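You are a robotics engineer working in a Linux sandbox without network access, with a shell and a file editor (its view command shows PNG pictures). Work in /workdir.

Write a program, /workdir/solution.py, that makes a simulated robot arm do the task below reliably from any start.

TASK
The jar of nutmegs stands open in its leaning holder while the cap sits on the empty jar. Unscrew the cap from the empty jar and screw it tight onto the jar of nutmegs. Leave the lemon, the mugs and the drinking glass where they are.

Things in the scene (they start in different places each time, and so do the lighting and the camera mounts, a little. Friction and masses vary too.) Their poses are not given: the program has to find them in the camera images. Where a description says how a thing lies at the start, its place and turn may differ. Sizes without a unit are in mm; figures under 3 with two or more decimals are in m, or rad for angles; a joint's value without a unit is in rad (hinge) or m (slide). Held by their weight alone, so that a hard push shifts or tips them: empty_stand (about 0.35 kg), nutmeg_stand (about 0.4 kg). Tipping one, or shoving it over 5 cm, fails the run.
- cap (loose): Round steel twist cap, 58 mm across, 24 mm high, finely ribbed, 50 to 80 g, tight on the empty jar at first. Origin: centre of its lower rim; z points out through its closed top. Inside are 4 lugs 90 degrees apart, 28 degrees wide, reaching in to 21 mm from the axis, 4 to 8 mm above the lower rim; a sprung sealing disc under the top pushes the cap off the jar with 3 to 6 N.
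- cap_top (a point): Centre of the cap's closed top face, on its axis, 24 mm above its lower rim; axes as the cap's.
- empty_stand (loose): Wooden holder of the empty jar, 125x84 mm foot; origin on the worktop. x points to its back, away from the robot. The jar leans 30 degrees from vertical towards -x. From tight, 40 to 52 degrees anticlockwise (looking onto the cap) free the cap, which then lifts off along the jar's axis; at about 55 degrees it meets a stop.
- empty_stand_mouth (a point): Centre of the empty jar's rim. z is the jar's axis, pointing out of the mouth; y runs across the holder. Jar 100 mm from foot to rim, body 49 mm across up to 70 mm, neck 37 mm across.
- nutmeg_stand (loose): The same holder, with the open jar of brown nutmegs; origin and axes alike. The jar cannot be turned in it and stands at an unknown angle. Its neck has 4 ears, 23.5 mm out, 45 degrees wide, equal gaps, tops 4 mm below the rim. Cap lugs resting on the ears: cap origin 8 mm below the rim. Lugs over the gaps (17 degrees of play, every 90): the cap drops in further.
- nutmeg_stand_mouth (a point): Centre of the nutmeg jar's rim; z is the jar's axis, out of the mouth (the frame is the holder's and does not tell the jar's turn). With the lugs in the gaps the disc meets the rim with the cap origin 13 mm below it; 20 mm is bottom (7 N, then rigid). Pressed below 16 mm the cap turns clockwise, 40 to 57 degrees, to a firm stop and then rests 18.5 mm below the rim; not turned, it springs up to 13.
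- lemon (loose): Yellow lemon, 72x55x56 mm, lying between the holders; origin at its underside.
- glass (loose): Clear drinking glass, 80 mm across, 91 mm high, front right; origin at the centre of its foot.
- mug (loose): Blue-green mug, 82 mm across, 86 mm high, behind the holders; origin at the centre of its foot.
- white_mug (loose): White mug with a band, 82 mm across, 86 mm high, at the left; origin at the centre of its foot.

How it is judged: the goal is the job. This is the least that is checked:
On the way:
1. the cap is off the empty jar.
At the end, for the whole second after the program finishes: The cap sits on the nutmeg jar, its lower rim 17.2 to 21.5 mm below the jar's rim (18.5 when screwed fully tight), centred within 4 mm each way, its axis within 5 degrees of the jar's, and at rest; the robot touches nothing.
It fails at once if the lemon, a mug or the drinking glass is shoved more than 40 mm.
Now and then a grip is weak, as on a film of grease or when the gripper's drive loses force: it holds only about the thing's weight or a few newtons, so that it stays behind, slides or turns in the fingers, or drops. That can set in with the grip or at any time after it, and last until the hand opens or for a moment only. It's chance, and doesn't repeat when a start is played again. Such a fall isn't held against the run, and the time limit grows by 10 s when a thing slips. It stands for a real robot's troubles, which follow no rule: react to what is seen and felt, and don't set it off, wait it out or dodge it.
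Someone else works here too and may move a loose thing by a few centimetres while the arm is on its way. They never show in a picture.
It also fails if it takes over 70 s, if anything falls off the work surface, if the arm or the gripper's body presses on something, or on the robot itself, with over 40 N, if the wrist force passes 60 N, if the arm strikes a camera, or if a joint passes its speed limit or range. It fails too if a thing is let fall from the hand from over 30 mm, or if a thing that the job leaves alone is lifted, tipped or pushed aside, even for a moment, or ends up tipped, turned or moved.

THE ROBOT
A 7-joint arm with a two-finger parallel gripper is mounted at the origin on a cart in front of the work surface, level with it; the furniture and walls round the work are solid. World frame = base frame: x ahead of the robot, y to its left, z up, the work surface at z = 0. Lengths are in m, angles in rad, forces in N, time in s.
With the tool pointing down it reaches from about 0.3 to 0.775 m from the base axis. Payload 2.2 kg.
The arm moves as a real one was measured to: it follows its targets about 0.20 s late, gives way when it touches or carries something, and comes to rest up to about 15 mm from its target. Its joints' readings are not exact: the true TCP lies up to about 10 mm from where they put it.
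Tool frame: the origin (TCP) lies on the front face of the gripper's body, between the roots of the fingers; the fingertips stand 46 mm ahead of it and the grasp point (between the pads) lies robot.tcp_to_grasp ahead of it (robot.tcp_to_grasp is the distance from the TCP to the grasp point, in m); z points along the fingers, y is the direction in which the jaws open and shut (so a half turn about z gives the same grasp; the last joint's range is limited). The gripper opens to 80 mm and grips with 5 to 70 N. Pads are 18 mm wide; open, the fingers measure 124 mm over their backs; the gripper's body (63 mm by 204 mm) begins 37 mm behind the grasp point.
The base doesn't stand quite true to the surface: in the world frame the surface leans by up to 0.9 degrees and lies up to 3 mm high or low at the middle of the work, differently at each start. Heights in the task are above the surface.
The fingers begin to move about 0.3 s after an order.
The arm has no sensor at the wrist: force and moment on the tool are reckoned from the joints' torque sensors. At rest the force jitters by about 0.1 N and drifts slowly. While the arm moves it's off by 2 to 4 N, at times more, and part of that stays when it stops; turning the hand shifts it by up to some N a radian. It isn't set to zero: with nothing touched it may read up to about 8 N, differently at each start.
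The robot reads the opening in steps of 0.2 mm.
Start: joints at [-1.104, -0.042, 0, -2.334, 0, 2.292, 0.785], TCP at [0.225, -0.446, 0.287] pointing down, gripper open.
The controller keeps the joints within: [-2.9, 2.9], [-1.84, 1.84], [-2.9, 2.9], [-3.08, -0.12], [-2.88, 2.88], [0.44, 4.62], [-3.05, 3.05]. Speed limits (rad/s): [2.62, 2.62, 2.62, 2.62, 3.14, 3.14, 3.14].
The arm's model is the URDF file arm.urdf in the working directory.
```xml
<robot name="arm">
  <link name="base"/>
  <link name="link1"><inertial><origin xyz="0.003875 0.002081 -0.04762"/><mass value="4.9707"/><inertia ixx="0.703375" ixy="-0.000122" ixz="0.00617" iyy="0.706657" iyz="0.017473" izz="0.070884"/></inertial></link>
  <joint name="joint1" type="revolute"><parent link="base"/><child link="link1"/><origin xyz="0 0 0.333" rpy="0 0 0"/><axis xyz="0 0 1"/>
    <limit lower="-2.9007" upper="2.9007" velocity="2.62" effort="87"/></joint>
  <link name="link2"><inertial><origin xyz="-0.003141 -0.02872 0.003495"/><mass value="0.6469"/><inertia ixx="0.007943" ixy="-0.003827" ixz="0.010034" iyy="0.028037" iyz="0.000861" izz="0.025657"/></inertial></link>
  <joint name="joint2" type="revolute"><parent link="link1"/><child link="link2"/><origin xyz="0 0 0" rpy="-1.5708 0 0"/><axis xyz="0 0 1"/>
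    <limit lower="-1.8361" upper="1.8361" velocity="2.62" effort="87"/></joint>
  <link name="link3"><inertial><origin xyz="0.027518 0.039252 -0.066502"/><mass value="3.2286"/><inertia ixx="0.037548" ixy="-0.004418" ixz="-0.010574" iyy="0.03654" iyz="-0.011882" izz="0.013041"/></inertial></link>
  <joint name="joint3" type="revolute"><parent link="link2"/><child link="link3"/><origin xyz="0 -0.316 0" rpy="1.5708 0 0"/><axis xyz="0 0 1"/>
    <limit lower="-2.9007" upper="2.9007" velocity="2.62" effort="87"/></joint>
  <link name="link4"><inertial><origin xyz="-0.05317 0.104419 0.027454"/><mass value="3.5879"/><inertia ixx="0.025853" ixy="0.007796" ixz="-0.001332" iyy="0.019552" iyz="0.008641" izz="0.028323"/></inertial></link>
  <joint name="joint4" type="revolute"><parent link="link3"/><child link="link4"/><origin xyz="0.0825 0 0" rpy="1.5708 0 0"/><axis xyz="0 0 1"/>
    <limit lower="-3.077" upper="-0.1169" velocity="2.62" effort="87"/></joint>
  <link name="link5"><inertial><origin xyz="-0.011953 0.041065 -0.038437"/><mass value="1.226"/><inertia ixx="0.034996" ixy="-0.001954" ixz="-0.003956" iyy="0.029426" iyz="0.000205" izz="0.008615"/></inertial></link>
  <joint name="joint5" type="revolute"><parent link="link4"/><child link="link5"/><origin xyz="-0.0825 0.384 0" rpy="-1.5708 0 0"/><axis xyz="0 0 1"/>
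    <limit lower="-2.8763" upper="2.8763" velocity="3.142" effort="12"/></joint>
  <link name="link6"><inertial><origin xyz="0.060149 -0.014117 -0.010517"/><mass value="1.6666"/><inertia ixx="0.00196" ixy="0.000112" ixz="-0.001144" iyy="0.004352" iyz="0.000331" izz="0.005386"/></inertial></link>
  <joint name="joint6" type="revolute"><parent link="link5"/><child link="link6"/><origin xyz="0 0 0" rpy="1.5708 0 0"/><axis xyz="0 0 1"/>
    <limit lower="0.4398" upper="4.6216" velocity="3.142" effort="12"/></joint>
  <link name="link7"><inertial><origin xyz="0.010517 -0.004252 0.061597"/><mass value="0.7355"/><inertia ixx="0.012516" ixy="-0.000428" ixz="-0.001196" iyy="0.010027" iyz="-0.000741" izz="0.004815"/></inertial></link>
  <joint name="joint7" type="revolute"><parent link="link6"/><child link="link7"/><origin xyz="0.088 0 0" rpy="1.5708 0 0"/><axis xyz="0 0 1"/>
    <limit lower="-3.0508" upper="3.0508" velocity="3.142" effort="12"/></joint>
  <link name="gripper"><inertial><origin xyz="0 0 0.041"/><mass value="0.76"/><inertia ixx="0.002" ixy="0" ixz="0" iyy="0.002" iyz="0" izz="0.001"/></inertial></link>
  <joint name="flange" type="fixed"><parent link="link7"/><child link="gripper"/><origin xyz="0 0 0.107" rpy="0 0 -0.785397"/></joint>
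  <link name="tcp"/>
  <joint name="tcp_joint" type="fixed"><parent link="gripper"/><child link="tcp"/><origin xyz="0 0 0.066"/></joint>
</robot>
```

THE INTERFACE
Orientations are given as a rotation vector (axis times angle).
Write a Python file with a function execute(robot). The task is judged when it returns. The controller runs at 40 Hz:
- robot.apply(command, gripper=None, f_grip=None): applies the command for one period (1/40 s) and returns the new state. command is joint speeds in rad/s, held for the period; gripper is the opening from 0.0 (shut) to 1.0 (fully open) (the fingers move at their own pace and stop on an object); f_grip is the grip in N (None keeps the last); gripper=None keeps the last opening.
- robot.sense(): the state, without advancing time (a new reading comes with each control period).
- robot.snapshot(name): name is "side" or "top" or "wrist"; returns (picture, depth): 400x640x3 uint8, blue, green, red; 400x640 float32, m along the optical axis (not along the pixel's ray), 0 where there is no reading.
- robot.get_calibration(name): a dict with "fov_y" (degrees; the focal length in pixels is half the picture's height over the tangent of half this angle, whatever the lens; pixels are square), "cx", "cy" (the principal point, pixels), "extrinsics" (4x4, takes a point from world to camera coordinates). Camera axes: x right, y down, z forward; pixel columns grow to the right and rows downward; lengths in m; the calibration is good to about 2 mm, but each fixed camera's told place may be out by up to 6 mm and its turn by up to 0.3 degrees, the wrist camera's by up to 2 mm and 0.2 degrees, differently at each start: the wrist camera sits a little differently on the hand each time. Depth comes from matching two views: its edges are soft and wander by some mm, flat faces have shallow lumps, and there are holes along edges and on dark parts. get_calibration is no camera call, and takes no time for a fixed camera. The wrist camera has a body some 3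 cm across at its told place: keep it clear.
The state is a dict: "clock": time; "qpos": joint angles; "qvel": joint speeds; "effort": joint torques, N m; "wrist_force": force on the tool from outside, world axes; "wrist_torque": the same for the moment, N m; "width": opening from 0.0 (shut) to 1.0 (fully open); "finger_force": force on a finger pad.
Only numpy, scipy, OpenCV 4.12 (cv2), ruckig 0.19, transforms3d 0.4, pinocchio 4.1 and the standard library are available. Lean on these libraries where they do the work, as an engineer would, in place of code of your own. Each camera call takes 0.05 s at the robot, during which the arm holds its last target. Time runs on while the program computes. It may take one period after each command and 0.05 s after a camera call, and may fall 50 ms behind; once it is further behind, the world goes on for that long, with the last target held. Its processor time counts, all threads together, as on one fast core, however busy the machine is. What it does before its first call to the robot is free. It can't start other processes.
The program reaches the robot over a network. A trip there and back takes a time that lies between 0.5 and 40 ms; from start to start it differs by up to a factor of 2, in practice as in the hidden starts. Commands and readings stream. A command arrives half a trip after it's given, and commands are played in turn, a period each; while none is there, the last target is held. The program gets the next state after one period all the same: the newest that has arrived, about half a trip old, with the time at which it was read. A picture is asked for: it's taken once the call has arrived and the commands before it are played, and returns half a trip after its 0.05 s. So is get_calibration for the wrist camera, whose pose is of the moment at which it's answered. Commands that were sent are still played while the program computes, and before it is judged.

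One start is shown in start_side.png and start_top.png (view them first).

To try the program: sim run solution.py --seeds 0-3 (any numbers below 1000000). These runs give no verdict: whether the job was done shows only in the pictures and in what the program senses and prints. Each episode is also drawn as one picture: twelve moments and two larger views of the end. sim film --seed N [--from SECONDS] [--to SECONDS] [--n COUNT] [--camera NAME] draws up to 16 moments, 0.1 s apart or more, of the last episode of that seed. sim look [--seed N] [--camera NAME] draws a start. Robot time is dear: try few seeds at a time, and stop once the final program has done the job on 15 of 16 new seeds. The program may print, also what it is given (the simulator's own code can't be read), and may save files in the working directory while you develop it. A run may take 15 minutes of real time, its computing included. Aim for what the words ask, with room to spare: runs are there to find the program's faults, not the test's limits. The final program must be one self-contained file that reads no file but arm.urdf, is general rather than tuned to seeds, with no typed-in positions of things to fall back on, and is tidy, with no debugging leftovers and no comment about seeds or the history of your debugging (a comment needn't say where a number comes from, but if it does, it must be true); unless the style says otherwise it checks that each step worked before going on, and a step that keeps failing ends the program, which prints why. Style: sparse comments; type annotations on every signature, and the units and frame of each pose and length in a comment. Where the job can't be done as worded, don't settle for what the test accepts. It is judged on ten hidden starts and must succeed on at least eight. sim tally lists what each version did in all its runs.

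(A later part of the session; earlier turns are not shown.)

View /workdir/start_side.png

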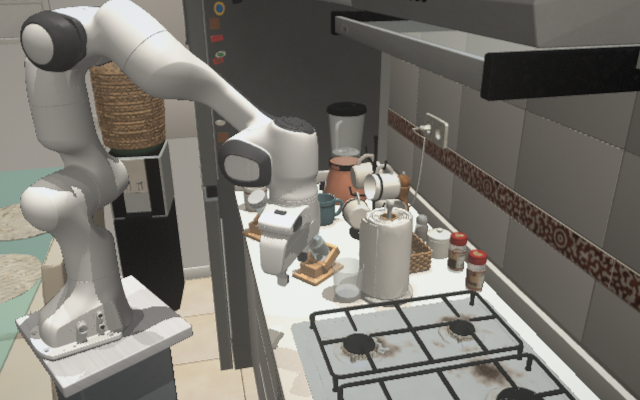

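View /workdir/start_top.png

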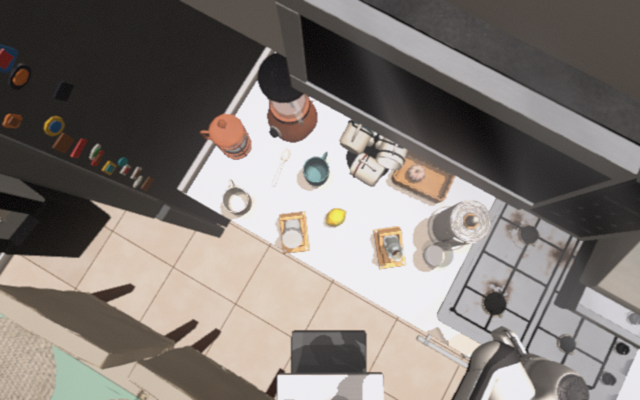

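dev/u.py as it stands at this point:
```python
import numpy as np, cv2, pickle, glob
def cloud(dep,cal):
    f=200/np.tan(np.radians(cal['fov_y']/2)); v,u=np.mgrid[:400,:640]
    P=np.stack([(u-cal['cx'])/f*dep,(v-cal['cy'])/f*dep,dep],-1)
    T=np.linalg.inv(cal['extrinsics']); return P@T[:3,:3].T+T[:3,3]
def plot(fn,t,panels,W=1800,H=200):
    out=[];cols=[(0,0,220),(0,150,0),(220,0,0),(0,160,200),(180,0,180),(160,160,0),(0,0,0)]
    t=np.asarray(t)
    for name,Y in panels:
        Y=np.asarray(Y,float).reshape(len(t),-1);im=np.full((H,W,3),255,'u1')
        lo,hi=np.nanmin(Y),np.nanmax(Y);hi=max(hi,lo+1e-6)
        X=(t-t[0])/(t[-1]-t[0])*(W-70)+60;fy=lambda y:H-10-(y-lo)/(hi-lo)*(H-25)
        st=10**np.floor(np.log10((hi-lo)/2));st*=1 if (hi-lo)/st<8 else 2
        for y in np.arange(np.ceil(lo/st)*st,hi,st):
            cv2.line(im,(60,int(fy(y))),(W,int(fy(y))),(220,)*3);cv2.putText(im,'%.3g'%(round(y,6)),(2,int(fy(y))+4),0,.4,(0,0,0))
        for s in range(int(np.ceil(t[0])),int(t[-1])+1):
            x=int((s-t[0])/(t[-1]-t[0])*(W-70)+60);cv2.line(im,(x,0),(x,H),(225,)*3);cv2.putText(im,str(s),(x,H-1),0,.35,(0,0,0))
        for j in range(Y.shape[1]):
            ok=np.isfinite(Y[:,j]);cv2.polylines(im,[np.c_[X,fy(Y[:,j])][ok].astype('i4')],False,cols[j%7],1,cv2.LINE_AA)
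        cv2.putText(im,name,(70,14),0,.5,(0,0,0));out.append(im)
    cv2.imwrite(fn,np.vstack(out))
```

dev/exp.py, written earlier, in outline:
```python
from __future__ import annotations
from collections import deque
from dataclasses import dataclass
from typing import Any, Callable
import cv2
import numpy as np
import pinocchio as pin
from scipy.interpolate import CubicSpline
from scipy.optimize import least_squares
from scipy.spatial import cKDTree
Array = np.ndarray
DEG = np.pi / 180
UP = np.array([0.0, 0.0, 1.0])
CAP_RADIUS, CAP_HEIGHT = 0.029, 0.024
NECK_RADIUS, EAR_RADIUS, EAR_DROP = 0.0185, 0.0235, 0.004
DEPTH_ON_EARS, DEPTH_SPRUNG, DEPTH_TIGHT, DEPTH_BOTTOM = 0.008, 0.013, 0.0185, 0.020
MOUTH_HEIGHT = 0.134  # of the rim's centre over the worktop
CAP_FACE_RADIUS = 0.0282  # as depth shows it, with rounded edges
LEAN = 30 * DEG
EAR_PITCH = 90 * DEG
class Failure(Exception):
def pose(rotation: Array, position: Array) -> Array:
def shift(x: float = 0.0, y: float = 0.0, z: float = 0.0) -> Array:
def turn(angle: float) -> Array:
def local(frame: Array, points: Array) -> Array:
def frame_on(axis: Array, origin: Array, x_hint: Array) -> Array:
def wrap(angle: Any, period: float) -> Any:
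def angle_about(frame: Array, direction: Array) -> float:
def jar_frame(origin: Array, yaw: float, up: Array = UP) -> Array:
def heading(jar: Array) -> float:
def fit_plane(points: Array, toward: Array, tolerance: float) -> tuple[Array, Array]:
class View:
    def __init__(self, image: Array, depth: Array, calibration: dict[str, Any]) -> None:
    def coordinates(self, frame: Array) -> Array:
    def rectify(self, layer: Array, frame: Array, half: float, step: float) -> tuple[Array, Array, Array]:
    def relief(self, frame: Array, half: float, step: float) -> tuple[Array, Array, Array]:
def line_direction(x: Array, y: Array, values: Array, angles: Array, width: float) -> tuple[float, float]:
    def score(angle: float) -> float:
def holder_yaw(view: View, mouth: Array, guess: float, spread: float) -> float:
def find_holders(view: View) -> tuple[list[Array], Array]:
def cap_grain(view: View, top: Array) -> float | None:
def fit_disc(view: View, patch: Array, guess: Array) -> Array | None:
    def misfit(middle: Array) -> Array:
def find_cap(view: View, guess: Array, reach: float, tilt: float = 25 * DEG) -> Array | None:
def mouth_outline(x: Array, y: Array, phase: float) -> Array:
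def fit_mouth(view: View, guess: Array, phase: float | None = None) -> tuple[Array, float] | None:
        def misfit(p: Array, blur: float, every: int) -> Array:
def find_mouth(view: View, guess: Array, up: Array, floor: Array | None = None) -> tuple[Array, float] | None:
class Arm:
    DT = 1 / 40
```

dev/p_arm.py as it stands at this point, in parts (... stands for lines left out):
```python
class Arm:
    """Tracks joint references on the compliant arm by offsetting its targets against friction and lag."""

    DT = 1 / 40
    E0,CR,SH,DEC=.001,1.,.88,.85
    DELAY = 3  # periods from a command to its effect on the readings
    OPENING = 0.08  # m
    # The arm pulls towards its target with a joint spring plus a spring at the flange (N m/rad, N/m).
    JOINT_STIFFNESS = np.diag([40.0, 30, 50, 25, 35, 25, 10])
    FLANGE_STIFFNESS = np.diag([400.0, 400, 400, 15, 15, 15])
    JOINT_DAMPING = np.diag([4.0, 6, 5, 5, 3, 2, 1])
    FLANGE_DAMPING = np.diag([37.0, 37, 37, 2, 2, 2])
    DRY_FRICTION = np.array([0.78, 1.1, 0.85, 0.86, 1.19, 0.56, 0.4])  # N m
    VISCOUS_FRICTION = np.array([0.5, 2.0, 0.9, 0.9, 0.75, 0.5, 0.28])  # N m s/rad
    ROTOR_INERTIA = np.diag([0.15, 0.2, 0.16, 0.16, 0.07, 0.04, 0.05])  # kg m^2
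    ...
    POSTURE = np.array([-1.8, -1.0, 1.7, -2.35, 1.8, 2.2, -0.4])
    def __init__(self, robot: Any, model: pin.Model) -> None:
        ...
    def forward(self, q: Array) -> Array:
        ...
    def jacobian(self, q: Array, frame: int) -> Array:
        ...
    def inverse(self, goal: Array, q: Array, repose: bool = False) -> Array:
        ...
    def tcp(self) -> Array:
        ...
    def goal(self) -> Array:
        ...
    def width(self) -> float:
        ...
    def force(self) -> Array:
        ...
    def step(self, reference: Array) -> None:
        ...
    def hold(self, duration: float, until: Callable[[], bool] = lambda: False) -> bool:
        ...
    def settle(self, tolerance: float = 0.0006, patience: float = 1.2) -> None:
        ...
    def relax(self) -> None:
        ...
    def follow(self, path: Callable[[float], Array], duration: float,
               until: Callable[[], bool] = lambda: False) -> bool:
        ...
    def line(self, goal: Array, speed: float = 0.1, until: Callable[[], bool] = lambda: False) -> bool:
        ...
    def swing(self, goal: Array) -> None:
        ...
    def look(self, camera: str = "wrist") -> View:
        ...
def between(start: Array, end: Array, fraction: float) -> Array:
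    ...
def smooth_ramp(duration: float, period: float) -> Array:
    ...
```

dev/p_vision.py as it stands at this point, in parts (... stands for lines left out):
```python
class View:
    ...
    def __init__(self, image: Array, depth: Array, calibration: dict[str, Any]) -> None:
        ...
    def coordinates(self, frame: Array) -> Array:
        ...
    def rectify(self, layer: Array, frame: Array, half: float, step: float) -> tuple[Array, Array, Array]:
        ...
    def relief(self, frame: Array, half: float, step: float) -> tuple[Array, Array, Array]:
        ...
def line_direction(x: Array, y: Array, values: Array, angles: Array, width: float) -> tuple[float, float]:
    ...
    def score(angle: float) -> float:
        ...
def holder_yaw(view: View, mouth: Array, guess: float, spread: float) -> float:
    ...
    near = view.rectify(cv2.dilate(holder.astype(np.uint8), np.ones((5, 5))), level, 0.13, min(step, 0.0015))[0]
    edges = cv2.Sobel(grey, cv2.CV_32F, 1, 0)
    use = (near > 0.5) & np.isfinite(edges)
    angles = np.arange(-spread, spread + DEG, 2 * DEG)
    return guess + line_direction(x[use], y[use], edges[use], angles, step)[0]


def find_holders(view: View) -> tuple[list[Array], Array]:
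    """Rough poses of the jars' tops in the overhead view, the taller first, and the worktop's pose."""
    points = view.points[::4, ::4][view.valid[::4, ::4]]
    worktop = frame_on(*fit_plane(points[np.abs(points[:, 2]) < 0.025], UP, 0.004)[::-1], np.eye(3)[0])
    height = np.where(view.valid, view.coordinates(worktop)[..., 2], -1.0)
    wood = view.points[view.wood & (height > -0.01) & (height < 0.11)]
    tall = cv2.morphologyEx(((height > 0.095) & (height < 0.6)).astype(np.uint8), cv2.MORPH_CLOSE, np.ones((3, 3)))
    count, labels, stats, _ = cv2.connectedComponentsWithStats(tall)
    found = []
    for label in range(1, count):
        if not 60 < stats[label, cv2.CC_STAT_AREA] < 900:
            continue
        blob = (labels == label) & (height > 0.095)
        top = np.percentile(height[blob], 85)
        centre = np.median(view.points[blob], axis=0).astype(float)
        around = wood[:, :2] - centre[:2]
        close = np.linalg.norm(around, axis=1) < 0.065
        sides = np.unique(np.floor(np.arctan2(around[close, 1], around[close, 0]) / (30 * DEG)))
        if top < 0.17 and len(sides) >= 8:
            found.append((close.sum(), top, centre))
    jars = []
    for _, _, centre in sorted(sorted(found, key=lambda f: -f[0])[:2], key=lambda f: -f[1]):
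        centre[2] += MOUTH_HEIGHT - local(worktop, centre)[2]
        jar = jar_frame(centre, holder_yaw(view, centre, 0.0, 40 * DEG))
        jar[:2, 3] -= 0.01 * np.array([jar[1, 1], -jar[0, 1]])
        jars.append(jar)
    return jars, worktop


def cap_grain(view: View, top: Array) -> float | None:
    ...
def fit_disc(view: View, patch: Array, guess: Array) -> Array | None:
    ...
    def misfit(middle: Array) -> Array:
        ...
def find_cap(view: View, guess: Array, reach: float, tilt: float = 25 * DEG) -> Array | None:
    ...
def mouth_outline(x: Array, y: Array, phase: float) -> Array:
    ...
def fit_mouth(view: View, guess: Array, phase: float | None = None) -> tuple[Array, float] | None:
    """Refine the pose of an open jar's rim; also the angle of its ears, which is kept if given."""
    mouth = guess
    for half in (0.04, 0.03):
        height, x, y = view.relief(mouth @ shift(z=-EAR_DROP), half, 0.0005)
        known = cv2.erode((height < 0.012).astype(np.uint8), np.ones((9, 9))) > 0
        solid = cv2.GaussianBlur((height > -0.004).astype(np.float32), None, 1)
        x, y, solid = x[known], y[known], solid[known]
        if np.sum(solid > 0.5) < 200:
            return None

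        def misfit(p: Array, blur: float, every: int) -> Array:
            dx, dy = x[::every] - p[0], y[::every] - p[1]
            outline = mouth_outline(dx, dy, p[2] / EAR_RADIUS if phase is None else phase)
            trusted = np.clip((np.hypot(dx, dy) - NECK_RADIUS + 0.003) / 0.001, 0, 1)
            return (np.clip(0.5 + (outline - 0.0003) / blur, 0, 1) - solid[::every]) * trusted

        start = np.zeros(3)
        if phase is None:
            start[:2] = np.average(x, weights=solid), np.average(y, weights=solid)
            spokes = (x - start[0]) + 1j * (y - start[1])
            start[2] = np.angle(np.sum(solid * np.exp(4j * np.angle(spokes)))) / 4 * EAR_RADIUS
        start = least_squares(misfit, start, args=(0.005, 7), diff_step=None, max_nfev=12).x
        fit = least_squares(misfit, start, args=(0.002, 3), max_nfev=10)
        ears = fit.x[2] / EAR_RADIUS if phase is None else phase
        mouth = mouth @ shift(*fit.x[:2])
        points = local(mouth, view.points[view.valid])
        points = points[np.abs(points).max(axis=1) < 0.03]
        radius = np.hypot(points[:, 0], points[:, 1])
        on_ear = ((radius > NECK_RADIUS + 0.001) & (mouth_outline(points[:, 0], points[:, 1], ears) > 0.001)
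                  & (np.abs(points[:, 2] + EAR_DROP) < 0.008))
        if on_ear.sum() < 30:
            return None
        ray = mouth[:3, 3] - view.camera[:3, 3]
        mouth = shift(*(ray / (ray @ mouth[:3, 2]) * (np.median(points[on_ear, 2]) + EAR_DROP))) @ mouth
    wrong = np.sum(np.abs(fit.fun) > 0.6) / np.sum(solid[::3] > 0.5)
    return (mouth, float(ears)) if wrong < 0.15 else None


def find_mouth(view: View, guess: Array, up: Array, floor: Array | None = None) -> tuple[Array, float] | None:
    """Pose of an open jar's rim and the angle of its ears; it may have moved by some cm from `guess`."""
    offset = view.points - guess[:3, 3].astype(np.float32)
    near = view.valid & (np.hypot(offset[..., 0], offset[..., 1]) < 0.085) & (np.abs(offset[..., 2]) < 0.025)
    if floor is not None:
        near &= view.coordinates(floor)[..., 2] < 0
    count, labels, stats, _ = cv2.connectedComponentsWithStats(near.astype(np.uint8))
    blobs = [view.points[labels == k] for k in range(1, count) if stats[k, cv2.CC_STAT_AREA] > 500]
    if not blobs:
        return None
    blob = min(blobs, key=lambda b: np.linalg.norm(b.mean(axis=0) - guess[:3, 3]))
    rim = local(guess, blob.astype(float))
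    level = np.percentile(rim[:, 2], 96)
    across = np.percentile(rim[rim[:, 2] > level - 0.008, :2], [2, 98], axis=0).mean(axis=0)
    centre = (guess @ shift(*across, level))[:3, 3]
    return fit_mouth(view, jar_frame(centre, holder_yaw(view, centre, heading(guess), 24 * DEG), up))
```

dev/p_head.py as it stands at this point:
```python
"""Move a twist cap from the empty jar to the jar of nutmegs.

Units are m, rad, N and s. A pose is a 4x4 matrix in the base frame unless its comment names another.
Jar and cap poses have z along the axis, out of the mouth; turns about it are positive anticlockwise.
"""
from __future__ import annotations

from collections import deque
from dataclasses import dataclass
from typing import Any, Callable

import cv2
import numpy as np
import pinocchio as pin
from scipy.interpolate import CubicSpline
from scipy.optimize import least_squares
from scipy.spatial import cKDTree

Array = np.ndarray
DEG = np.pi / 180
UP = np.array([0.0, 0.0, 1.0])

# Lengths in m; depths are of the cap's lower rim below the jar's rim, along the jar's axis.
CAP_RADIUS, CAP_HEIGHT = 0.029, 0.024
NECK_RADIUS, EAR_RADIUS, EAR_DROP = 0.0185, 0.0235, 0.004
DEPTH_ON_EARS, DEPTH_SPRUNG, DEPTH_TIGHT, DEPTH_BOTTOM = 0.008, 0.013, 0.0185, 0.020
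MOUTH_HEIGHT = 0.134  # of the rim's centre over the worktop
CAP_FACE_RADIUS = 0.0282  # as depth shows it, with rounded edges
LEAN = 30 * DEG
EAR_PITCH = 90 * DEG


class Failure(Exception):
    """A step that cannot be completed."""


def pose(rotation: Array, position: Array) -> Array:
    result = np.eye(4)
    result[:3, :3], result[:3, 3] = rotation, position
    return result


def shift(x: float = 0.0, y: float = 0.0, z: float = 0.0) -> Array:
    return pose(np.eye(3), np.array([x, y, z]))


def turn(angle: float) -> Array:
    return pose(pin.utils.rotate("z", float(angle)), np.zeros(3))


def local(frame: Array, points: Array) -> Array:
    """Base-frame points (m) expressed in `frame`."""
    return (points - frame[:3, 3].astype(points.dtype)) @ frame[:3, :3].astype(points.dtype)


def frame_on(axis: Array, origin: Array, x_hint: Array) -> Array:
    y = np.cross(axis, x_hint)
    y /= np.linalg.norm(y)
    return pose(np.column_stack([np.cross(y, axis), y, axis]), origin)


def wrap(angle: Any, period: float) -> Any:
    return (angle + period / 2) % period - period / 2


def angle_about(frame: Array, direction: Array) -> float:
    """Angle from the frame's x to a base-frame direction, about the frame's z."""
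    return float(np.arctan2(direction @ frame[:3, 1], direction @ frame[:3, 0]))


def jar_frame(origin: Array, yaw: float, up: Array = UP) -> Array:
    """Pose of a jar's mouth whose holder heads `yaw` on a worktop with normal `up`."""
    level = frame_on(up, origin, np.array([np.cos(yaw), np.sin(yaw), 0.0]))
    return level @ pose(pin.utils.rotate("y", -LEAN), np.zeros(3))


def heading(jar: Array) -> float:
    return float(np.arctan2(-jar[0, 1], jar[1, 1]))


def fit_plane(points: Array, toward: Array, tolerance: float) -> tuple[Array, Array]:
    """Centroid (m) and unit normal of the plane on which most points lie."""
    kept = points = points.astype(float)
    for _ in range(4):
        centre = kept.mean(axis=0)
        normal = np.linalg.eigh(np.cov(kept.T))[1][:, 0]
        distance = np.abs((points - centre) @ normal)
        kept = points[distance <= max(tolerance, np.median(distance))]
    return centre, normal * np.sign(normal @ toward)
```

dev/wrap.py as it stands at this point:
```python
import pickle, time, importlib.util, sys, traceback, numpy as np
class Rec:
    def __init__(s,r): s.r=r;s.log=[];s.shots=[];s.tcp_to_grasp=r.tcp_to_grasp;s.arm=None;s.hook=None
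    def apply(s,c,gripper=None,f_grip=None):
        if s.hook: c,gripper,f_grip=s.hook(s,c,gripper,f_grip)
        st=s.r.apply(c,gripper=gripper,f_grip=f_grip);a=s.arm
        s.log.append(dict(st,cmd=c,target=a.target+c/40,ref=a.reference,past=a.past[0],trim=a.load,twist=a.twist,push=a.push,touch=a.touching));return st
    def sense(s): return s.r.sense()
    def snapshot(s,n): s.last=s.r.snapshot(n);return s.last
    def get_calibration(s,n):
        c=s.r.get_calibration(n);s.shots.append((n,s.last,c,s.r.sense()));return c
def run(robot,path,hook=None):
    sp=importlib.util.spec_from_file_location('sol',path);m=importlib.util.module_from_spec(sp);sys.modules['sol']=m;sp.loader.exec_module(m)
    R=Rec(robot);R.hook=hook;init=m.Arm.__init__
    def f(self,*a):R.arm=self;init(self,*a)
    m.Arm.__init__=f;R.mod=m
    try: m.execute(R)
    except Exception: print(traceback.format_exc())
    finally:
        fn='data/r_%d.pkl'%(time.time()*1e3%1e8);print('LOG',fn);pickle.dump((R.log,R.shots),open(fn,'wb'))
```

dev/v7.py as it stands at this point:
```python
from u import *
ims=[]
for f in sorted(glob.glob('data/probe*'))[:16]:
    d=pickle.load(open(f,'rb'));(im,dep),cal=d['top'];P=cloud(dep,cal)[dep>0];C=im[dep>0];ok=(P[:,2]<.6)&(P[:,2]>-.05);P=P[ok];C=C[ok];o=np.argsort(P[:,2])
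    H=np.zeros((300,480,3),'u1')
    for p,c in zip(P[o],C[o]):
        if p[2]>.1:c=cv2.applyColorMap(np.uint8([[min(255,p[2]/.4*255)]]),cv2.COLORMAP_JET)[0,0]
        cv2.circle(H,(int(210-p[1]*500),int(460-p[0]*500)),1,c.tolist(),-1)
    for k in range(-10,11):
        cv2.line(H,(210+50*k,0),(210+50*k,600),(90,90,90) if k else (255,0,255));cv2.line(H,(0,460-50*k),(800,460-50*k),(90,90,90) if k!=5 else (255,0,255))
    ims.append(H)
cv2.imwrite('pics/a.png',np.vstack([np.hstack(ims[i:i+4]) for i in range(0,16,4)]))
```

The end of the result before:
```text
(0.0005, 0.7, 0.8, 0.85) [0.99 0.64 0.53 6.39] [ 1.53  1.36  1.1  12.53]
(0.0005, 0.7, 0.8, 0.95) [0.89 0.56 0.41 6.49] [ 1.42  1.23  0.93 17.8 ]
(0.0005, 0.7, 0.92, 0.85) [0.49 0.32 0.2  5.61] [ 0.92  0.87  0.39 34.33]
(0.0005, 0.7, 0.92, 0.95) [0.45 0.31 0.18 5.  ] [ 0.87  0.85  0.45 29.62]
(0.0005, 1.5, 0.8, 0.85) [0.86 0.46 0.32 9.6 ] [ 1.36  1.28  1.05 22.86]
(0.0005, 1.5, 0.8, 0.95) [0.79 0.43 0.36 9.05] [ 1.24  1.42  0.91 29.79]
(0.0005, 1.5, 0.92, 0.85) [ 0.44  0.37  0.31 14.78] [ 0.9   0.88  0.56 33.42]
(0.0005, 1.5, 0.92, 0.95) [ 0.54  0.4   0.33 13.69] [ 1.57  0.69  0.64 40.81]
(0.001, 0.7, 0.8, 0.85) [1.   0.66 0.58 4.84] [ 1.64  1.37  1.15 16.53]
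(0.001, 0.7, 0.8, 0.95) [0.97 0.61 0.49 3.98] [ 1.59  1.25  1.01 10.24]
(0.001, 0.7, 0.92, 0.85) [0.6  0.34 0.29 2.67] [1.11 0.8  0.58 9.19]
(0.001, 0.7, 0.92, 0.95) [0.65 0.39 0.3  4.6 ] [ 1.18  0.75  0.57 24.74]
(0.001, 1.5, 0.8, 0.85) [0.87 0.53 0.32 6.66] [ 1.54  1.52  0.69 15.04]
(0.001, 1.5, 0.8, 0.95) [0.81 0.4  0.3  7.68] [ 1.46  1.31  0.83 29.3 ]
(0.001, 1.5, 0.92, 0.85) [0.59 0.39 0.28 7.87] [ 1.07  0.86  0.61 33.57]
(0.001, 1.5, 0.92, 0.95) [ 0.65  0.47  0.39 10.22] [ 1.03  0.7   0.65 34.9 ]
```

```bash
cd /workdir; python3 - <<'E'
s=open('dev/p_arm.py').read()
s=s.replace("    E0,CR,SH,DEC=.001,1.,.88,.85\n","").replace("self.E0","0.0008").replace("self.DEC","0.9").replace("self.CR","0.8").replace("self.SH","0.92")
open('dev/p_arm.py','w').write(s)
s=open('dev/p_vision.py').read()
s=s.replace('''        known = cv2.erode((height < 0.012).astype(np.uint8), np.ones((9, 9))) > 0
        solid = cv2.GaussianBlur((height > -0.004).astype(np.float32), None, 1)
''','''        known = cv2.erode((height < 0.012).astype(np.uint8), np.ones((13, 13))) > 0
        solid = cv2.GaussianBlur((height > -0.003).astype(np.float32), None, 1)
        eye = local(mouth, view.camera[:3, 3])
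        slant = eye[:2] / eye[2]
''')
s=s.replace('''            outline = mouth_outline(dx, dy, p[2] / EAR_RADIUS if phase is None else phase)
''','''            angle = p[2] / EAR_RADIUS if phase is None else phase
            flanks = mouth_outline(dx - 0.003 * slant[0], dy - 0.003 * slant[1], angle)
            rim = NECK_RADIUS - np.hypot(dx + EAR_DROP * slant[0], dy + EAR_DROP * slant[1])
            outline = np.maximum(mouth_outline(dx, dy, angle), np.maximum(flanks, rim))
''').replace("(outline - 0.0003)","(outline - OUTLINE_LOSS)").replace(" diff_step=None,","")
s=s.replace('''    points = view.points[::4, ::4][view.valid[::4, ::4]]
    worktop = frame_on(*fit_plane(points[np.abs(points[:, 2]) < 0.025], UP, 0.004)[::-1], np.eye(3)[0])
''','''    worktop = find_worktop(view)
''')
s=s.replace('def find_holders','''def find_worktop(view: View) -> Array:
    points = view.points[::4, ::4][view.valid[::4, ::4]]
    points = points[np.abs(points[:, 2]) < 0.025]
    if len(points) < 100:
        return np.eye(4)
    centre, normal = fit_plane(points, UP, 0.002)
    return frame_on(normal, centre, np.eye(3)[0])


def holder_points(view: View, mouth: Array) -> Array:
    """Points (m, base frame) on the wood of the holder under `mouth`."""
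    inner = cv2.erode((view.wood & view.valid).astype(np.uint8), np.ones((5, 5)))[::2, ::2] > 0
    points = view.points[::2, ::2][inner]
    offset = local(pose(turn(heading(mouth))[:3, :3], mouth[:3, 3]), points)
    return points[(np.abs(offset[:, 0] - 0.02) < 0.1) & (np.abs(offset[:, 1]) < 0.075)
                  & (offset[:, 2] > -0.145) & (offset[:, 2] < -0.02)]


def displacement(before: Array, after: Array) -> float:
    """How far (m) a thing has shifted between two sets of points seen on it."""
    if min(len(before), len(after)) < 50:
        return np.inf
    tree, points, offset = cKDTree(before), after[::len(after) // 400 + 1], np.zeros(3)
    for _ in range(12):
        distance, index = tree.query(points + offset)
        use = distance <= np.percentile(distance, 85)
        offset += 1.5 * np.mean(before[index[use]] - points[use] - offset, axis=0)
    return float(np.linalg.norm(offset))


def find_holders''')
s=s.replace("def find_mouth(view: View, guess: Array, up: Array, floor: Array | None = None)","def find_mouth(view: View, guess: Array, ceiling: Array)")
s=s.replace('''    if floor is not None:
        near &= view.coordinates(floor)[..., 2] < 0
''','''    near &= view.coordinates(ceiling)[..., 2] < 0
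''').replace('''"""Pose of an open jar's rim and the angle of its ears; it may have moved by some cm from `guess`."""''','''"""Pose of an open jar's rim, some cm from `guess` and under the plane `ceiling`, and its ears' angle."""''')
s=s.replace('''    return fit_mouth(view, jar_frame(centre, holder_yaw(view, centre, heading(guess), 24 * DEG), up))''','''    yaw = holder_yaw(view, centre, heading(guess), 30 * DEG)
    return fit_mouth(view, upright(jar_frame(centre, yaw, find_worktop(view)[:3, 2])))''')
open('dev/p_vision.py','w').write(s)
s=open('dev/p_head.py').read()
s=s.replace('''def heading(jar: Array) -> float:
    return float(np.arctan2(-jar[0, 1], jar[1, 1]))
''','''def upright(frame: Array) -> Array:
    """The same origin and z, with x pointing uphill as a leaning jar's does."""
    return frame_on(frame[:3, 2], frame[:3, 3], UP)


def heading(jar: Array) -> float:
    return float(np.arctan2(-jar[1, 2], -jar[0, 2]))
''').replace("LEAN = 30","OUTLINE_LOSS = 0.0003\nLEAN = 30").replace('''    """A step that cannot be completed."""
''','''    """The job cannot go on."""


class Setback(Exception):
    """A step went wrong and is to be tried again."""
''')
open('dev/p_head.py','w').write(s)
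E
cat > dev/p_task.py <<'E'
FLIP = np.diag([1.0, -1.0, -1.0, 1.0])  # the tool's frame in that of a jar it points into
FREE_TURN = 46.5 * DEG  # from tight to the middle of the gaps
STOP_ANGLE = -3.5 * DEG  # of the lugs from the ears' middles when the cap is tight
# Heights (m) of the TCP over the cap's top face, along its axis.
SURVEY_HEIGHT, HOVER_HEIGHT, GRIP_HEIGHT = 0.115, 0.07, 0.024
# Places (m) of the held cap from which to see a jar's mouth: depth, and offset away from the camera.
FAR_VIEW, NEAR_VIEW = (-0.055, -0.035), (-0.03, -0.025)
# Boxes (m) round the hand, as lower and upper corners from the TCP, z back up the tool: body, camera, fingers.
HAND_BOXES = np.array([[[-0.032, -0.102, 0.0], [0.032, 0.102, 0.2]],
                       [[-0.067, -0.102, 0.045], [0.032, 0.102, 0.2]],
                       [[0.0, -0.025, 0.025], [0.095, 0.025, 0.2]],
                       [[-0.012, -0.062, -0.046], [0.012, 0.062, 0.0]]])
ATTEMPTS = 8


def over(frame: Array, height: float, roll: float) -> Array:
    """TCP pose on the frame's z, `height` (m) out and pointing in."""
    return frame @ turn(roll) @ shift(z=height) @ FLIP


def distance(a: Array, b: Array) -> float:
    return float(np.linalg.norm(a[:3, 3] - b[:3, 3]))


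def find_obstacles(view: View, worktop: Array) -> Array:
    """Points (m, base frame) that fill the space under whatever the overhead view shows standing."""
    height = np.where(view.valid, view.coordinates(worktop)[..., 2], np.float32(0))
    points = view.points[(height > 0.025) & (height < 0.35) & (np.abs(cv2.medianBlur(height, 5) - height) < 0.02)]
    cells = np.unique(np.round(points / [0.006, 0.006, 0.015]).astype(int), axis=0)
    cells = np.vstack([cells - [0, 0, k] for k in range(24)])
    cells = cells[cells[:, 2] > 1]
    return cells[np.unique(cells @ [1 << 20, 1 << 10, 1], return_index=True)[1]] * [0.006, 0.006, 0.015]


class Job:
    """What is known of the scene, and the steps of the job. Each step returns the one that follows."""

    def __init__(self, arm: Arm) -> None:
        self.arm = arm
        self.overview = arm.look("top")
        jars, self.worktop = find_holders(self.overview)
        if len(jars) < 2:
            raise Failure("the two holders were not found")
        self.empty, self.nutmeg = jars  # poses of the jars' mouths
        self.obstacles = find_obstacles(self.overview, self.worktop)
        self.held = FLIP @ shift(z=-GRIP_HEIGHT)  # pose of the cap's top in the tool frame
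        self.grain = 0.0  # angle of the brush marks in `held`
        self.tight_grain = 0.0  # angle of the brush marks on the empty jar at the start
        self.lugs: float | None = None  # angle of the lugs from the brush marks
        self.ears = 0.0  # angle of the ears on the nutmeg jar
        self.extra_turn = 0.0
        self.resume: Step = self.approach

    def run(self) -> None:
        step: Step | None = self.approach
        setbacks = 0
        while step is not None:
            try:
                step = step()
            except Setback as setback:
                setbacks += 1
                print(f"{self.arm.state['clock']:.1f} s: {setback}")
                if setbacks == ATTEMPTS:
                    raise Failure(f"too many setbacks, the last: {setback}") from setback
                step = self.resume

    def roll_on(self, frame: Array) -> float:
        return angle_about(frame, self.arm.goal[:3, 0])

    def choose_roll(self, frame: Array, options: Array, sweep: tuple[float, float], start: float | None = None) -> float:
        """The roll over `frame` with the most room for the hand to turn through `sweep` from it."""
        points = local(frame @ shift(z=GRIP_HEIGHT), self.obstacles)
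        radius = np.hypot(points[:, 0], points[:, 1])
        points = points[(radius > 0.05) & (radius < 0.15) & (points[:, 2] > -0.07)]
        rolls = np.arange(-180, 181, 6) * DEG
        room = np.full(len(rolls), 0.025)
        for index, roll in enumerate(rolls if len(points) else []):
            turned = (points @ turn(roll)[:3, :3])[:, None]
            outside = np.maximum(HAND_BOXES[:, 0] - turned, turned - HAND_BOXES[:, 1])
            gap = np.linalg.norm(np.maximum(outside, 0), axis=2) + np.minimum(outside.max(axis=2), 0)
            room[index] = min(room[index], gap.min())
        last_joint = self.arm.inverse(over(frame, GRIP_HEIGHT, 0.0), self.arm.POSTURE, repose=True)[6]
        room[np.abs(last_joint - rolls) > 2.7] = -1.0

        def merit(roll: float) -> float:
            ends = [roll + sweep[0], roll + sweep[1]] + ([] if start is None else [start])
            return np.interp(np.linspace(min(ends), max(ends), 30), rolls, room, -1, -1).min() - 0.004 * np.abs(ends[:2]).max()

        return float(max(options, key=merit))

    def guarded(self, goal: Array, speed: float) -> bool:
        """Move in along the tool's axis; False if something was met on the way."""
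        arm, resting, axis = self.arm, self.arm.force, goal[:3, 2]
        return not arm.line(goal, speed, lambda: (resting - arm.force) @ axis > 6.0)

    def see_cap(self, guess: Array, reach: float = 0.08, tilt: float = 25 * DEG) -> tuple[Array, float] | None:
        """Pose of the cap's top, with x as in `guess`, and the angle of the brush marks in it."""
        self.view = self.arm.look()
        top = find_cap(self.view, guess, reach, tilt)
        if top is None:
            return None
        grain = cap_grain(self.view, top)
        return top, self.grain + angle_about(top, self.arm.tcp[:3, 0]) if grain is None else grain

    def check_hold(self) -> bool:
        """Measure the cap in the hand anew; True if it has not slipped."""
        seen = self.see_cap(self.arm.tcp @ self.held, 0.03, 40 * DEG) if self.arm.width > 0.045 else None
        if seen is None:
            self.resume = self.search
            raise Setback("the cap has left the hand")
        held = np.linalg.inv(self.arm.tcp) @ seen[0]
        firm = (distance(held, self.held) < 0.0015 and held[:3, 2] @ self.held[:3, 2] > np.cos(4 * DEG)
                and abs(wrap(seen[1] - self.grain, np.pi)) < 2.5 * DEG)
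        self.held, self.grain = held, seen[1]
        return firm

    def carrying(self, jar: Array, depth: float, roll: float, aside: float = 0.0) -> Array:
        """TCP pose that has the held cap at `depth` (m) on `jar`, `aside` (m) towards the camera."""
        return jar @ turn(roll) @ shift(aside, 0.0, CAP_HEIGHT - depth) @ np.linalg.inv(self.held)

    def depth_on(self, jar: Array) -> float:
        return CAP_HEIGHT - local(jar, (self.arm.tcp @ self.held)[:3, 3])[2]

    def cap_roll(self, jar: Array) -> float:
        return angle_about(jar, (self.arm.tcp @ self.held)[:3, 0])

    def press(self, force: Array, duration: float = 0.3) -> None:
        """Ramp the tool's push (N, base frame)."""
        for push in np.linspace(self.arm.push, force, round(duration / self.arm.DT)):
            self.arm.push = push
            self.arm.step(self.arm.reference)

    def release(self) -> None:
        arm = self.arm
        arm.relax()
        self.press(np.zeros(3), 0.15)
        arm.opening = 1.0
        if not arm.hold(2.0, lambda: arm.width > 0.076):
            raise Failure("the hand does not open")
        arm.relax()
        arm.line(arm.goal @ shift(z=GRIP_HEIGHT - HOVER_HEIGHT))
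        arm.touching = False
        arm.settle(0.002)

    def grasp(self, top: Array, roll: float) -> Array:
        """Close on the cap whose top is near `top`; returns that pose as last seen."""
        arm = self.arm
        for _ in range(4):
            arm.line(over(top, HOVER_HEIGHT, roll))
            arm.settle(0.002)
            seen = self.see_cap(top)
            if seen is None:
                self.resume = self.search
                raise Setback("the cap is not where it was")
            top, moved = seen[0], distance(seen[0], top)
            if moved > 0.008:
                continue
            if self.guarded(over(top, GRIP_HEIGHT, roll), 0.06):
                arm.settle()
                seen = self.see_cap(top)
                if seen is not None and distance(seen[0], top) < 0.004:
                    break
            arm.relax()
            arm.line(arm.goal @ shift(z=GRIP_HEIGHT - HOVER_HEIGHT))
        else:
            raise Setback("the hand could not be brought round the cap")
        top = seen[0]
        self.held = np.linalg.inv(arm.tcp) @ top @ turn(roll)
        arm.touching, arm.opening = True, 0.0
        arm.hold(2.0, lambda: arm.width < 2 * CAP_RADIUS + 0.002)
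        arm.hold(0.2)
        arm.relax()
        if abs(arm.width - 2 * CAP_RADIUS) > 0.005:
            self.release()
            raise Setback("the fingers did not close on the cap")
        self.grain = seen[1] - roll
        self.check_hold()
        return top

    def cap_on(self, jar: Array) -> tuple[Array, float, float]:
        """See the cap on a jar: the pose of the mouth under it, its depth (m) and its brush marks' angle."""
        seen = self.see_cap(jar)
        if seen is None:
            self.resume = self.search
            raise Setback("the cap is not on the jar")
        top = upright(seen[0])
        proud = (top[2, 3] - jar[2, 3]) / top[2, 2]
        return top @ shift(z=-proud), CAP_HEIGHT - proud, seen[1] + angle_about(top, seen[0][:3, 0])

    def approach(self) -> Step:
        for _ in range(2):
            roll = self.choose_roll(self.empty, np.arange(-130, 90, 5) * DEG, (0.0, FREE_TURN))
            self.arm.swing(over(self.empty, SURVEY_HEIGHT, roll))
            self.arm.settle(0.003)
            try:
                mouth, depth, self.tight_grain = self.cap_on(self.empty)
            except Setback:
                self.empty, self.nutmeg = self.nutmeg, self.empty
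                continue
            DBG('first',mouth[:3,3]*1e3,depth*1e3,'grain',self.tight_grain/DEG,'roll',roll/DEG,'yaw',heading(mouth)/DEG,heading(jar_frame(UP,holder_yaw(self.view,mouth[:3,3],heading(mouth),.3),find_worktop(self.view)[:3,2]))/DEG)
            self.empty = mouth @ shift(z=DEPTH_TIGHT - depth)
            return self.unscrew
        raise Failure("no cap was seen on either jar")

    def unscrew(self) -> Step:
        arm, self.resume = self.arm, self.unscrew
        self.empty, depth, grain = self.cap_on(self.empty)
        wanted = self.tight_grain + FREE_TURN + self.extra_turn
        needed = wrap(wanted - grain, np.pi) if depth > DEPTH_SPRUNG + 0.0025 else 0.0
        roll = self.choose_roll(self.empty, np.arange(-130, 90, 5) * DEG, (0.0, needed), self.roll_on(self.empty))
        top = upright(self.grasp(self.empty @ shift(z=CAP_HEIGHT - depth), roll))
        jar = self.empty = top @ shift(z=depth - CAP_HEIGHT)
        DBG('gripped',self.held[:3,3]*1e3,self.grain/DEG,'roll',roll/DEG,'need',needed/DEG,'depth',depth*1e3)
        if needed:
            yaw = holder_yaw(self.view, jar[:3, 3], heading(jar), 10 * DEG)
            needed = wrap(wanted - self.grain - self.cap_roll(jar), np.pi)
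            self.press(-2.0 * (jar[:3, 2] + UP), 0.2)
            start, cap = arm.goal, arm.goal @ self.held
            arm.follow(lambda s: cap @ turn(s * needed) @ np.linalg.inv(cap) @ start, 0.5 + abs(needed) / 0.6)
            arm.hold(0.15)
            firm = self.check_hold()
            dragged = holder_yaw(self.view, jar[:3, 3], yaw, 40 * DEG) - yaw
            DBG('turned',firm,self.held[:3,3]*1e3,self.grain/DEG,'dragged',dragged/DEG,local(jar,(arm.tcp@self.held)[:3,3])*1e3)
            if not firm or abs(dragged) > 5 * DEG:
                self.release()
                raise Setback("the holder turned with the cap" if firm else "the cap slipped while being unscrewed")
        holder = holder_points(self.view, jar)
        arm.relax()
        self.press(np.zeros(3), 0.1)
        seated = arm.goal
        arm.line(shift(*jar[:3, 2] * 0.014) @ seated, 0.03)
        arm.hold(0.15)
        firm = self.check_hold()
        lifted = displacement(holder, holder_points(self.view, jar))
        DBG('lift',firm,self.held[:3,3]*1e3,'holder',lifted*1e3,'depth',self.depth_on(jar)*1e3)
        if not firm or lifted > 0.005:
            rest = DEPTH_SPRUNG if lifted <= 0.005 else depth
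            arm.line(shift(*jar[:3, 2] * min(0.0, self.depth_on(jar) - rest)) @ arm.goal, 0.03)
            arm.hold(0.15)
            self.release()
            if firm:
                self.extra_turn = 5 * DEG if self.extra_turn <= 0 else -5 * DEG
            raise Setback("the cap was still caught on the jar" if firm else "the cap slipped while being lifted")
        arm.line(shift(*jar[:3, 2] * 0.02) @ arm.goal, 0.1)
        arm.touching = False
        return self.carry

    def see_mouth(self, jar: Array) -> tuple[Array, float] | None:
        """Look past the held cap at an open jar: the pose of its mouth and the angle of its ears."""
        self.arm.settle(0.002)
        self.check_hold()
        return find_mouth(self.view, jar, self.arm.tcp @ self.held @ shift(z=-CAP_HEIGHT - 0.008))

    def read_lugs(self) -> None:
        """The ears of the opened jar tell where the lugs lie in the cap."""
        for rise in (0.0, 0.04):
            self.arm.line(self.carrying(self.empty, FAR_VIEW[0] - rise, self.roll_on(self.empty), FAR_VIEW[1]), 0.12)
            found = self.see_mouth(self.empty)
            if found is not None:
                self.empty = found[0]
                self.lugs = found[1] + EAR_PITCH / 2 - (self.tight_grain + FREE_TURN)
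                DBG('empty ears',found[1]/DEG,'lugs',wrap(self.lugs,EAR_PITCH)/DEG)
                return
        raise Setback("the empty jar was not seen open")

    def carry(self) -> Step:
        arm, self.resume = self.arm, self.carry
        if self.lugs is None:
            self.read_lugs()
        roll = self.choose_roll(self.nutmeg, np.arange(-90, 90, 5) * DEG, (-45 * DEG - FREE_TURN, 45 * DEG))
        arm.line(self.carrying(self.nutmeg, FAR_VIEW[0], roll, FAR_VIEW[1]), 0.2, lambda: arm.width < 0.045)
        return self.align

    def align(self) -> Step:
        arm, self.resume = self.arm, self.align
        found = self.see_mouth(self.nutmeg)
        if found is None:
            arm.line(self.carrying(self.nutmeg, FAR_VIEW[0] - 0.04, self.roll_on(self.nutmeg), FAR_VIEW[1]))
            found = self.see_mouth(self.nutmeg)
        if found is None:
            raise Setback("the nutmeg jar's mouth was not found")
        jar, self.ears = self.nutmeg, _ = found
        options = wrap(self.ears + EAR_PITCH / 2 - self.lugs - self.grain, EAR_PITCH) + np.arange(-1, 3) * EAR_PITCH
        roll = self.choose_roll(jar, options, (-FREE_TURN - 10 * DEG, 0.0), self.roll_on(jar))
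        DBG('nutmeg',jar[:3,3]*1e3,heading(jar)/DEG,'ears',self.ears/DEG,'roll',roll/DEG)
        arm.line(self.carrying(jar, NEAR_VIEW[0], roll, NEAR_VIEW[1]))
        arm.settle(0.001)
        self.check_hold()
        found = fit_mouth(self.view, jar, self.ears)
        DBG('near',found and local(jar,found[0][:3,3])*1e3)
        if found is not None and distance(found[0], jar) < 0.006:
            jar = self.nutmeg = found[0]
            holder = holder_points(self.view, jar)
            roll += wrap(self.ears + EAR_PITCH / 2 - self.lugs - self.grain - roll, EAR_PITCH)
            arm.line(self.carrying(jar, -0.008, roll), 0.08)
            arm.settle()
            if not self.check_hold():
                arm.line(self.carrying(jar, -0.008, roll), 0.08)
                arm.settle()
            DBG('hover',displacement(holder, holder_points(self.view, jar))*1e3)
            if displacement(holder, holder_points(self.view, jar)) < 0.004:
                return self.insert
        self.back_off()
        raise Setback("the nutmeg jar has moved")

    def back_off(self) -> None:
        arm, jar = self.arm, self.nutmeg
        arm.relax()
        self.press(np.zeros(3), 0.1)
        arm.line(shift(*jar[:3, 2] * max(0.0, self.depth_on(jar) + 0.02)) @ arm.goal, 0.06)
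        arm.touching = False
        arm.line(self.carrying(jar, FAR_VIEW[0], self.cap_roll(jar), FAR_VIEW[1]))
        self.resume = self.align

    def insert(self) -> Step:
        arm, jar = self.arm, self.nutmeg
        roll = self.cap_roll(jar)
        arm.touching = True
        self.guarded(self.carrying(jar, DEPTH_SPRUNG, roll), 0.03)
        arm.hold(0.1)
        DBG('inserted',self.depth_on(jar)*1e3,local(jar,(arm.tcp@self.held)[:3,3])*1e3)
        return self.tighten

    def lug_angle(self, grain: float) -> float:
        """Turn that is left to the stop for a cap whose brush marks lie at `grain` on the nutmeg jar."""
        return (grain + self.lugs - self.ears - STOP_ANGLE + 15 * DEG) % EAR_PITCH - 15 * DEG

    def tighten(self) -> Step:
        arm, jar = self.arm, self.nutmeg
        roll, holder = self.cap_roll(jar), holder_points(self.view, jar)

        def in_gaps() -> bool:
            return self.depth_on(jar) > DEPTH_ON_EARS + 0.003

        if not in_gaps():
            self.press(-2.5 * jar[:3, 2], 0.2)
            arm.follow(lambda s: shift(*jar[:3, :2] @ (0.003 * np.sin(np.pi * s) * np.array([np.cos(20 * s), np.sin(20 * s)])))
                       @ self.carrying(jar, DEPTH_SPRUNG, roll + 16 * DEG * np.sin(2 * np.pi * s)), 4.0, in_gaps)
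            roll = self.cap_roll(jar)
            DBG('searched',self.depth_on(jar)*1e3,local(jar,(arm.tcp@self.held)[:3,3])*1e3,roll/DEG)
        if in_gaps():
            arm.relax()
            start, rest = arm.goal, DEPTH_BOTTOM - self.depth_on(jar)
            for fraction in smooth_ramp(0.8, arm.DT):
                arm.push = -4.0 * fraction * (jar[:3, 2] + UP)
                arm.step(arm.inverse(shift(*jar[:3, 2] * -rest * fraction) @ start, arm.reference))
            arm.hold(0.2)
        firm = self.check_hold()
        depth, moved = self.depth_on(jar), displacement(holder, holder_points(self.view, jar))
        DBG('pressed',firm,depth*1e3,'holder',moved*1e3,local(jar,(arm.tcp@self.held)[:3,3])*1e3)
        if not DEPTH_ON_EARS - 0.002 < depth < DEPTH_BOTTOM + 0.004 or moved > 0.012 or (firm and not in_gaps()):
            self.back_off()
            raise Setback("the cap did not go onto the jar")
        self.resume = self.inspect
        if not firm or depth < DEPTH_TIGHT - 0.0015:
            self.release()
            raise Setback("the cap could not be pressed home" if firm else "the cap slipped while being pressed")

        left = self.lug_angle(self.cap_roll(jar) + self.grain)
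        start, cap = arm.goal, arm.goal @ self.held

        def turned(angle: float) -> Array:
            return cap @ turn(-angle) @ np.linalg.inv(cap) @ start

        angle = max(0.0, left - 9 * DEG)
        arm.follow(lambda s: turned(s * angle), 0.4 + angle / 0.6)
        felt = []
        while angle < left + 8 * DEG:
            angle += 7 * DEG * arm.DT
            arm.step(arm.inverse(turned(angle), arm.reference))
            felt.append(arm.twist)
        DBG('left',left/DEG,'twist',(np.array(felt[::5])*100).round())
        arm.hold(0.1)
        firm = self.check_hold()
        self.release()
        if not firm:
            raise Setback("the cap slipped while being tightened")
        return self.inspect

    def inspect(self) -> Step | None:
        """Finish if the cap sits tight on the nutmeg jar, else take hold of it again."""
        self.resume = self.inspect
        self.nutmeg, depth, grain = self.cap_on(self.nutmeg)
        left = self.lug_angle(grain)
        DBG('inspect',depth*1e3,left/DEG,heading(self.nutmeg)/DEG,self.nutmeg[:3,3]*1e3)
        if depth > DEPTH_TIGHT - 0.002 and left < 5 * DEG:
            print(f"The cap is tight on the nutmeg jar, {depth * 1000:.1f} mm down.")
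            return None
        jar = self.nutmeg
        roll = self.choose_roll(jar, np.arange(-90, 130, 5) * DEG, (-left - 10 * DEG, 0.0), self.roll_on(jar))
        self.nutmeg = upright(self.grasp(jar @ shift(z=CAP_HEIGHT - depth), roll)) @ shift(z=depth - CAP_HEIGHT)
        return self.tighten

    def search(self) -> Step:
        self.arm.hold(1.5); self.arm.look('top'); self.arm.look()
        raise Failure("the cap is lost")


Step = Callable[[], Any]


def execute(robot: Any) -> None:
    cv2.setNumThreads(1)
    model = pin.buildModelFromUrdf("arm.urdf")
    try:
        Job(Arm(robot, model)).run()
    except Failure as failure:
        print(f"Stopped: {failure}")
E
cat > dev/build.sh <<'E'
cd /workdir
cat dev/p_head.py dev/p_vision.py dev/p_arm.py dev/p_task.py > dev/exp.py
grep -v 'DBG(' dev/exp.py > solution.py
E
sh dev/build.sh
python3 - <<'E'
s=open('dev/wrap.py').read()
s=s.replace("    try: m.exec","    np.set_printoptions(precision=1,suppress=True,linewidth=200)\n    m.DBG=lambda *a:print(' %.1f'%R.arm.state['clock'],*[round(float(x),1) if isinstance(x,(float,np.floating)) else x for x in a])\n    try: m.exec")
open('dev/wrap.py','w').write(s)
E
cat > dev/t5.py <<'E'
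from u import *
from exp import *
import time,exp
cv2.setNumThreads(1)
np.set_printoptions(precision=1,suppress=True,linewidth=200)
class R:
    def sense(s): return {'qpos':np.array([-1.104,-.042,0,-2.334,0,2.292,.785])}
    def snapshot(s,n): return d[n][0]
    def get_calibration(s,n): return d[n][1]
for f in sorted(glob.glob('data/probe*')):
    d=pickle.load(open(f,'rb'));t=time.time();J=Job(Arm(R(),pin.buildModelFromUrdf('arm.urdf')));t1=time.time()
    r=[J.choose_roll(j,np.arange(-130,90,5)*DEG,(0,FREE_TURN))/DEG for j in(J.empty,J.nutmeg)]+[J.choose_roll(j,np.arange(-90,90,5)*DEG,(-45*DEG-FREE_TURN,45*DEG))/DEG for j in(J.empty,J.nutmeg)]
    print(J.empty[:2,3]*1e3,J.nutmeg[:2,3]*1e3,np.array(r),round(t1-t,3),round((time.time()-t1)/4,3))
log,shots=pickle.load(open('data/r_23017435.pkl','rb'))
V=[View(*s[1],s[2]) for s in shots]
g=jar_frame(np.array([.512,-.236,.126]),-.1)
for i in (8,9):
    t=time.time();m,ph=find_mouth(V[i],g,g@shift(z=.02));print(m[:3,3]*1e3,ph/DEG,time.time()-t)
for i in (8,9,10):
    r=fit_mouth(V[i],m,ph);print(r and local(m,r[0][:3,3])*1e3)
H=[holder_points(v,m) for v in V]
for i,j in((8,9),(9,10),(10,11),(11,12),(12,13)):t=time.time();print(i,j,len(H[i]),displacement(H[i],H[j])*1e3,displacement(H[i],H[j]+m[:3,2]*.012)*1e3,displacement(H[i],H[j]+m[:3,1]*.02)*1e3,time.time()-t)
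E
OMP_NUM_THREADS=1 python3 dev/t5.py
```

```text
[562.9 166.5] [588.3 -93.2] [-25. -25.  25.  25.] 0.062 0.002
[524.1 100.4] [ 587. -199.] [-25. -75.  25. -25.] 0.05 0.005
[ 488.4 -198.1] [558.9 111. ] [-25. -25.  25.  25.] 0.045 0.002
[ 576.1 -213.4] [602.8  68.5] [-85. -25. -15.  25.] 0.051 0.01
[648.7  41.1] [ 516.7 -231.3] [-25. -55.  25.  25.] 0.049 0.008
[ 506.4 -154.8] [611.3  67.9] [-25. -25.  25.  25.] 0.048 0.001
[ 573.8 -170. ] [566.9  -8.5] [-25. -25.  25.  25.] 0.049 0.003
[578.8 147.5] [ 561.4 -126.3] [-25. -25.  25.  25.] 0.048 0.001
[ 512.4 -105.4] [565.2  77.1] [-25. -25.  35.  25.] 0.048 0.002
[557.6  23.9] [ 575.7 -227.2] [-25. -85.  25.  25.] 0.047 0.014
[ 506.8 -187. ] [563.9 152.9] [-25. -25.  25.  25.] 0.051 0.002
[ 440.2 -112.3] [533.7 130.5] [-25. -25.  35.  20.] 0.051 0.002
[542.2 169.4] [494.4 -95.2] [-25. -25.  10.  25.] 0.047 0.002
[ 547.7 -124.8] [650.2  13.9] [-25.  10.  30. -70.] 0.052 0.005
[620.4  52.9] [ 497.7 -216.1] [-25. -25.  25.  40.] 0.048 0.003
[ 517.6 -129.4] [557.9  41. ] [-25. -25.  25.  25.] 0.051 0.002
[ 512.4 -236.5  126.2] 23.497972282078344 0.11640453338623047
[ 511.6 -235.4  125.2] 21.64420073762485 0.11508965492248535
[ 1.2 -1.1  0.3]
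[-0.  0.  0.]
[ 1.2 -0.7  0.8]
8 9 1204 1.0077273824684878 11.166549024355412 19.655586441129707 0.010574579238891602
9 10 2813 2.054595877263044 12.50861536248361 19.21672678500399 0.011699914932250977
10 11 2553 0.24416457501436414 11.52981756376871 18.857428321387655 0.011009693145751953
11 12 2928 1.1632292103774053 10.803538743745106 19.879484926955524 0.011933565139770508
12 13 3796 5.063065124560357 10.745116019286705 15.504834678517861 0.014464855194091797
```

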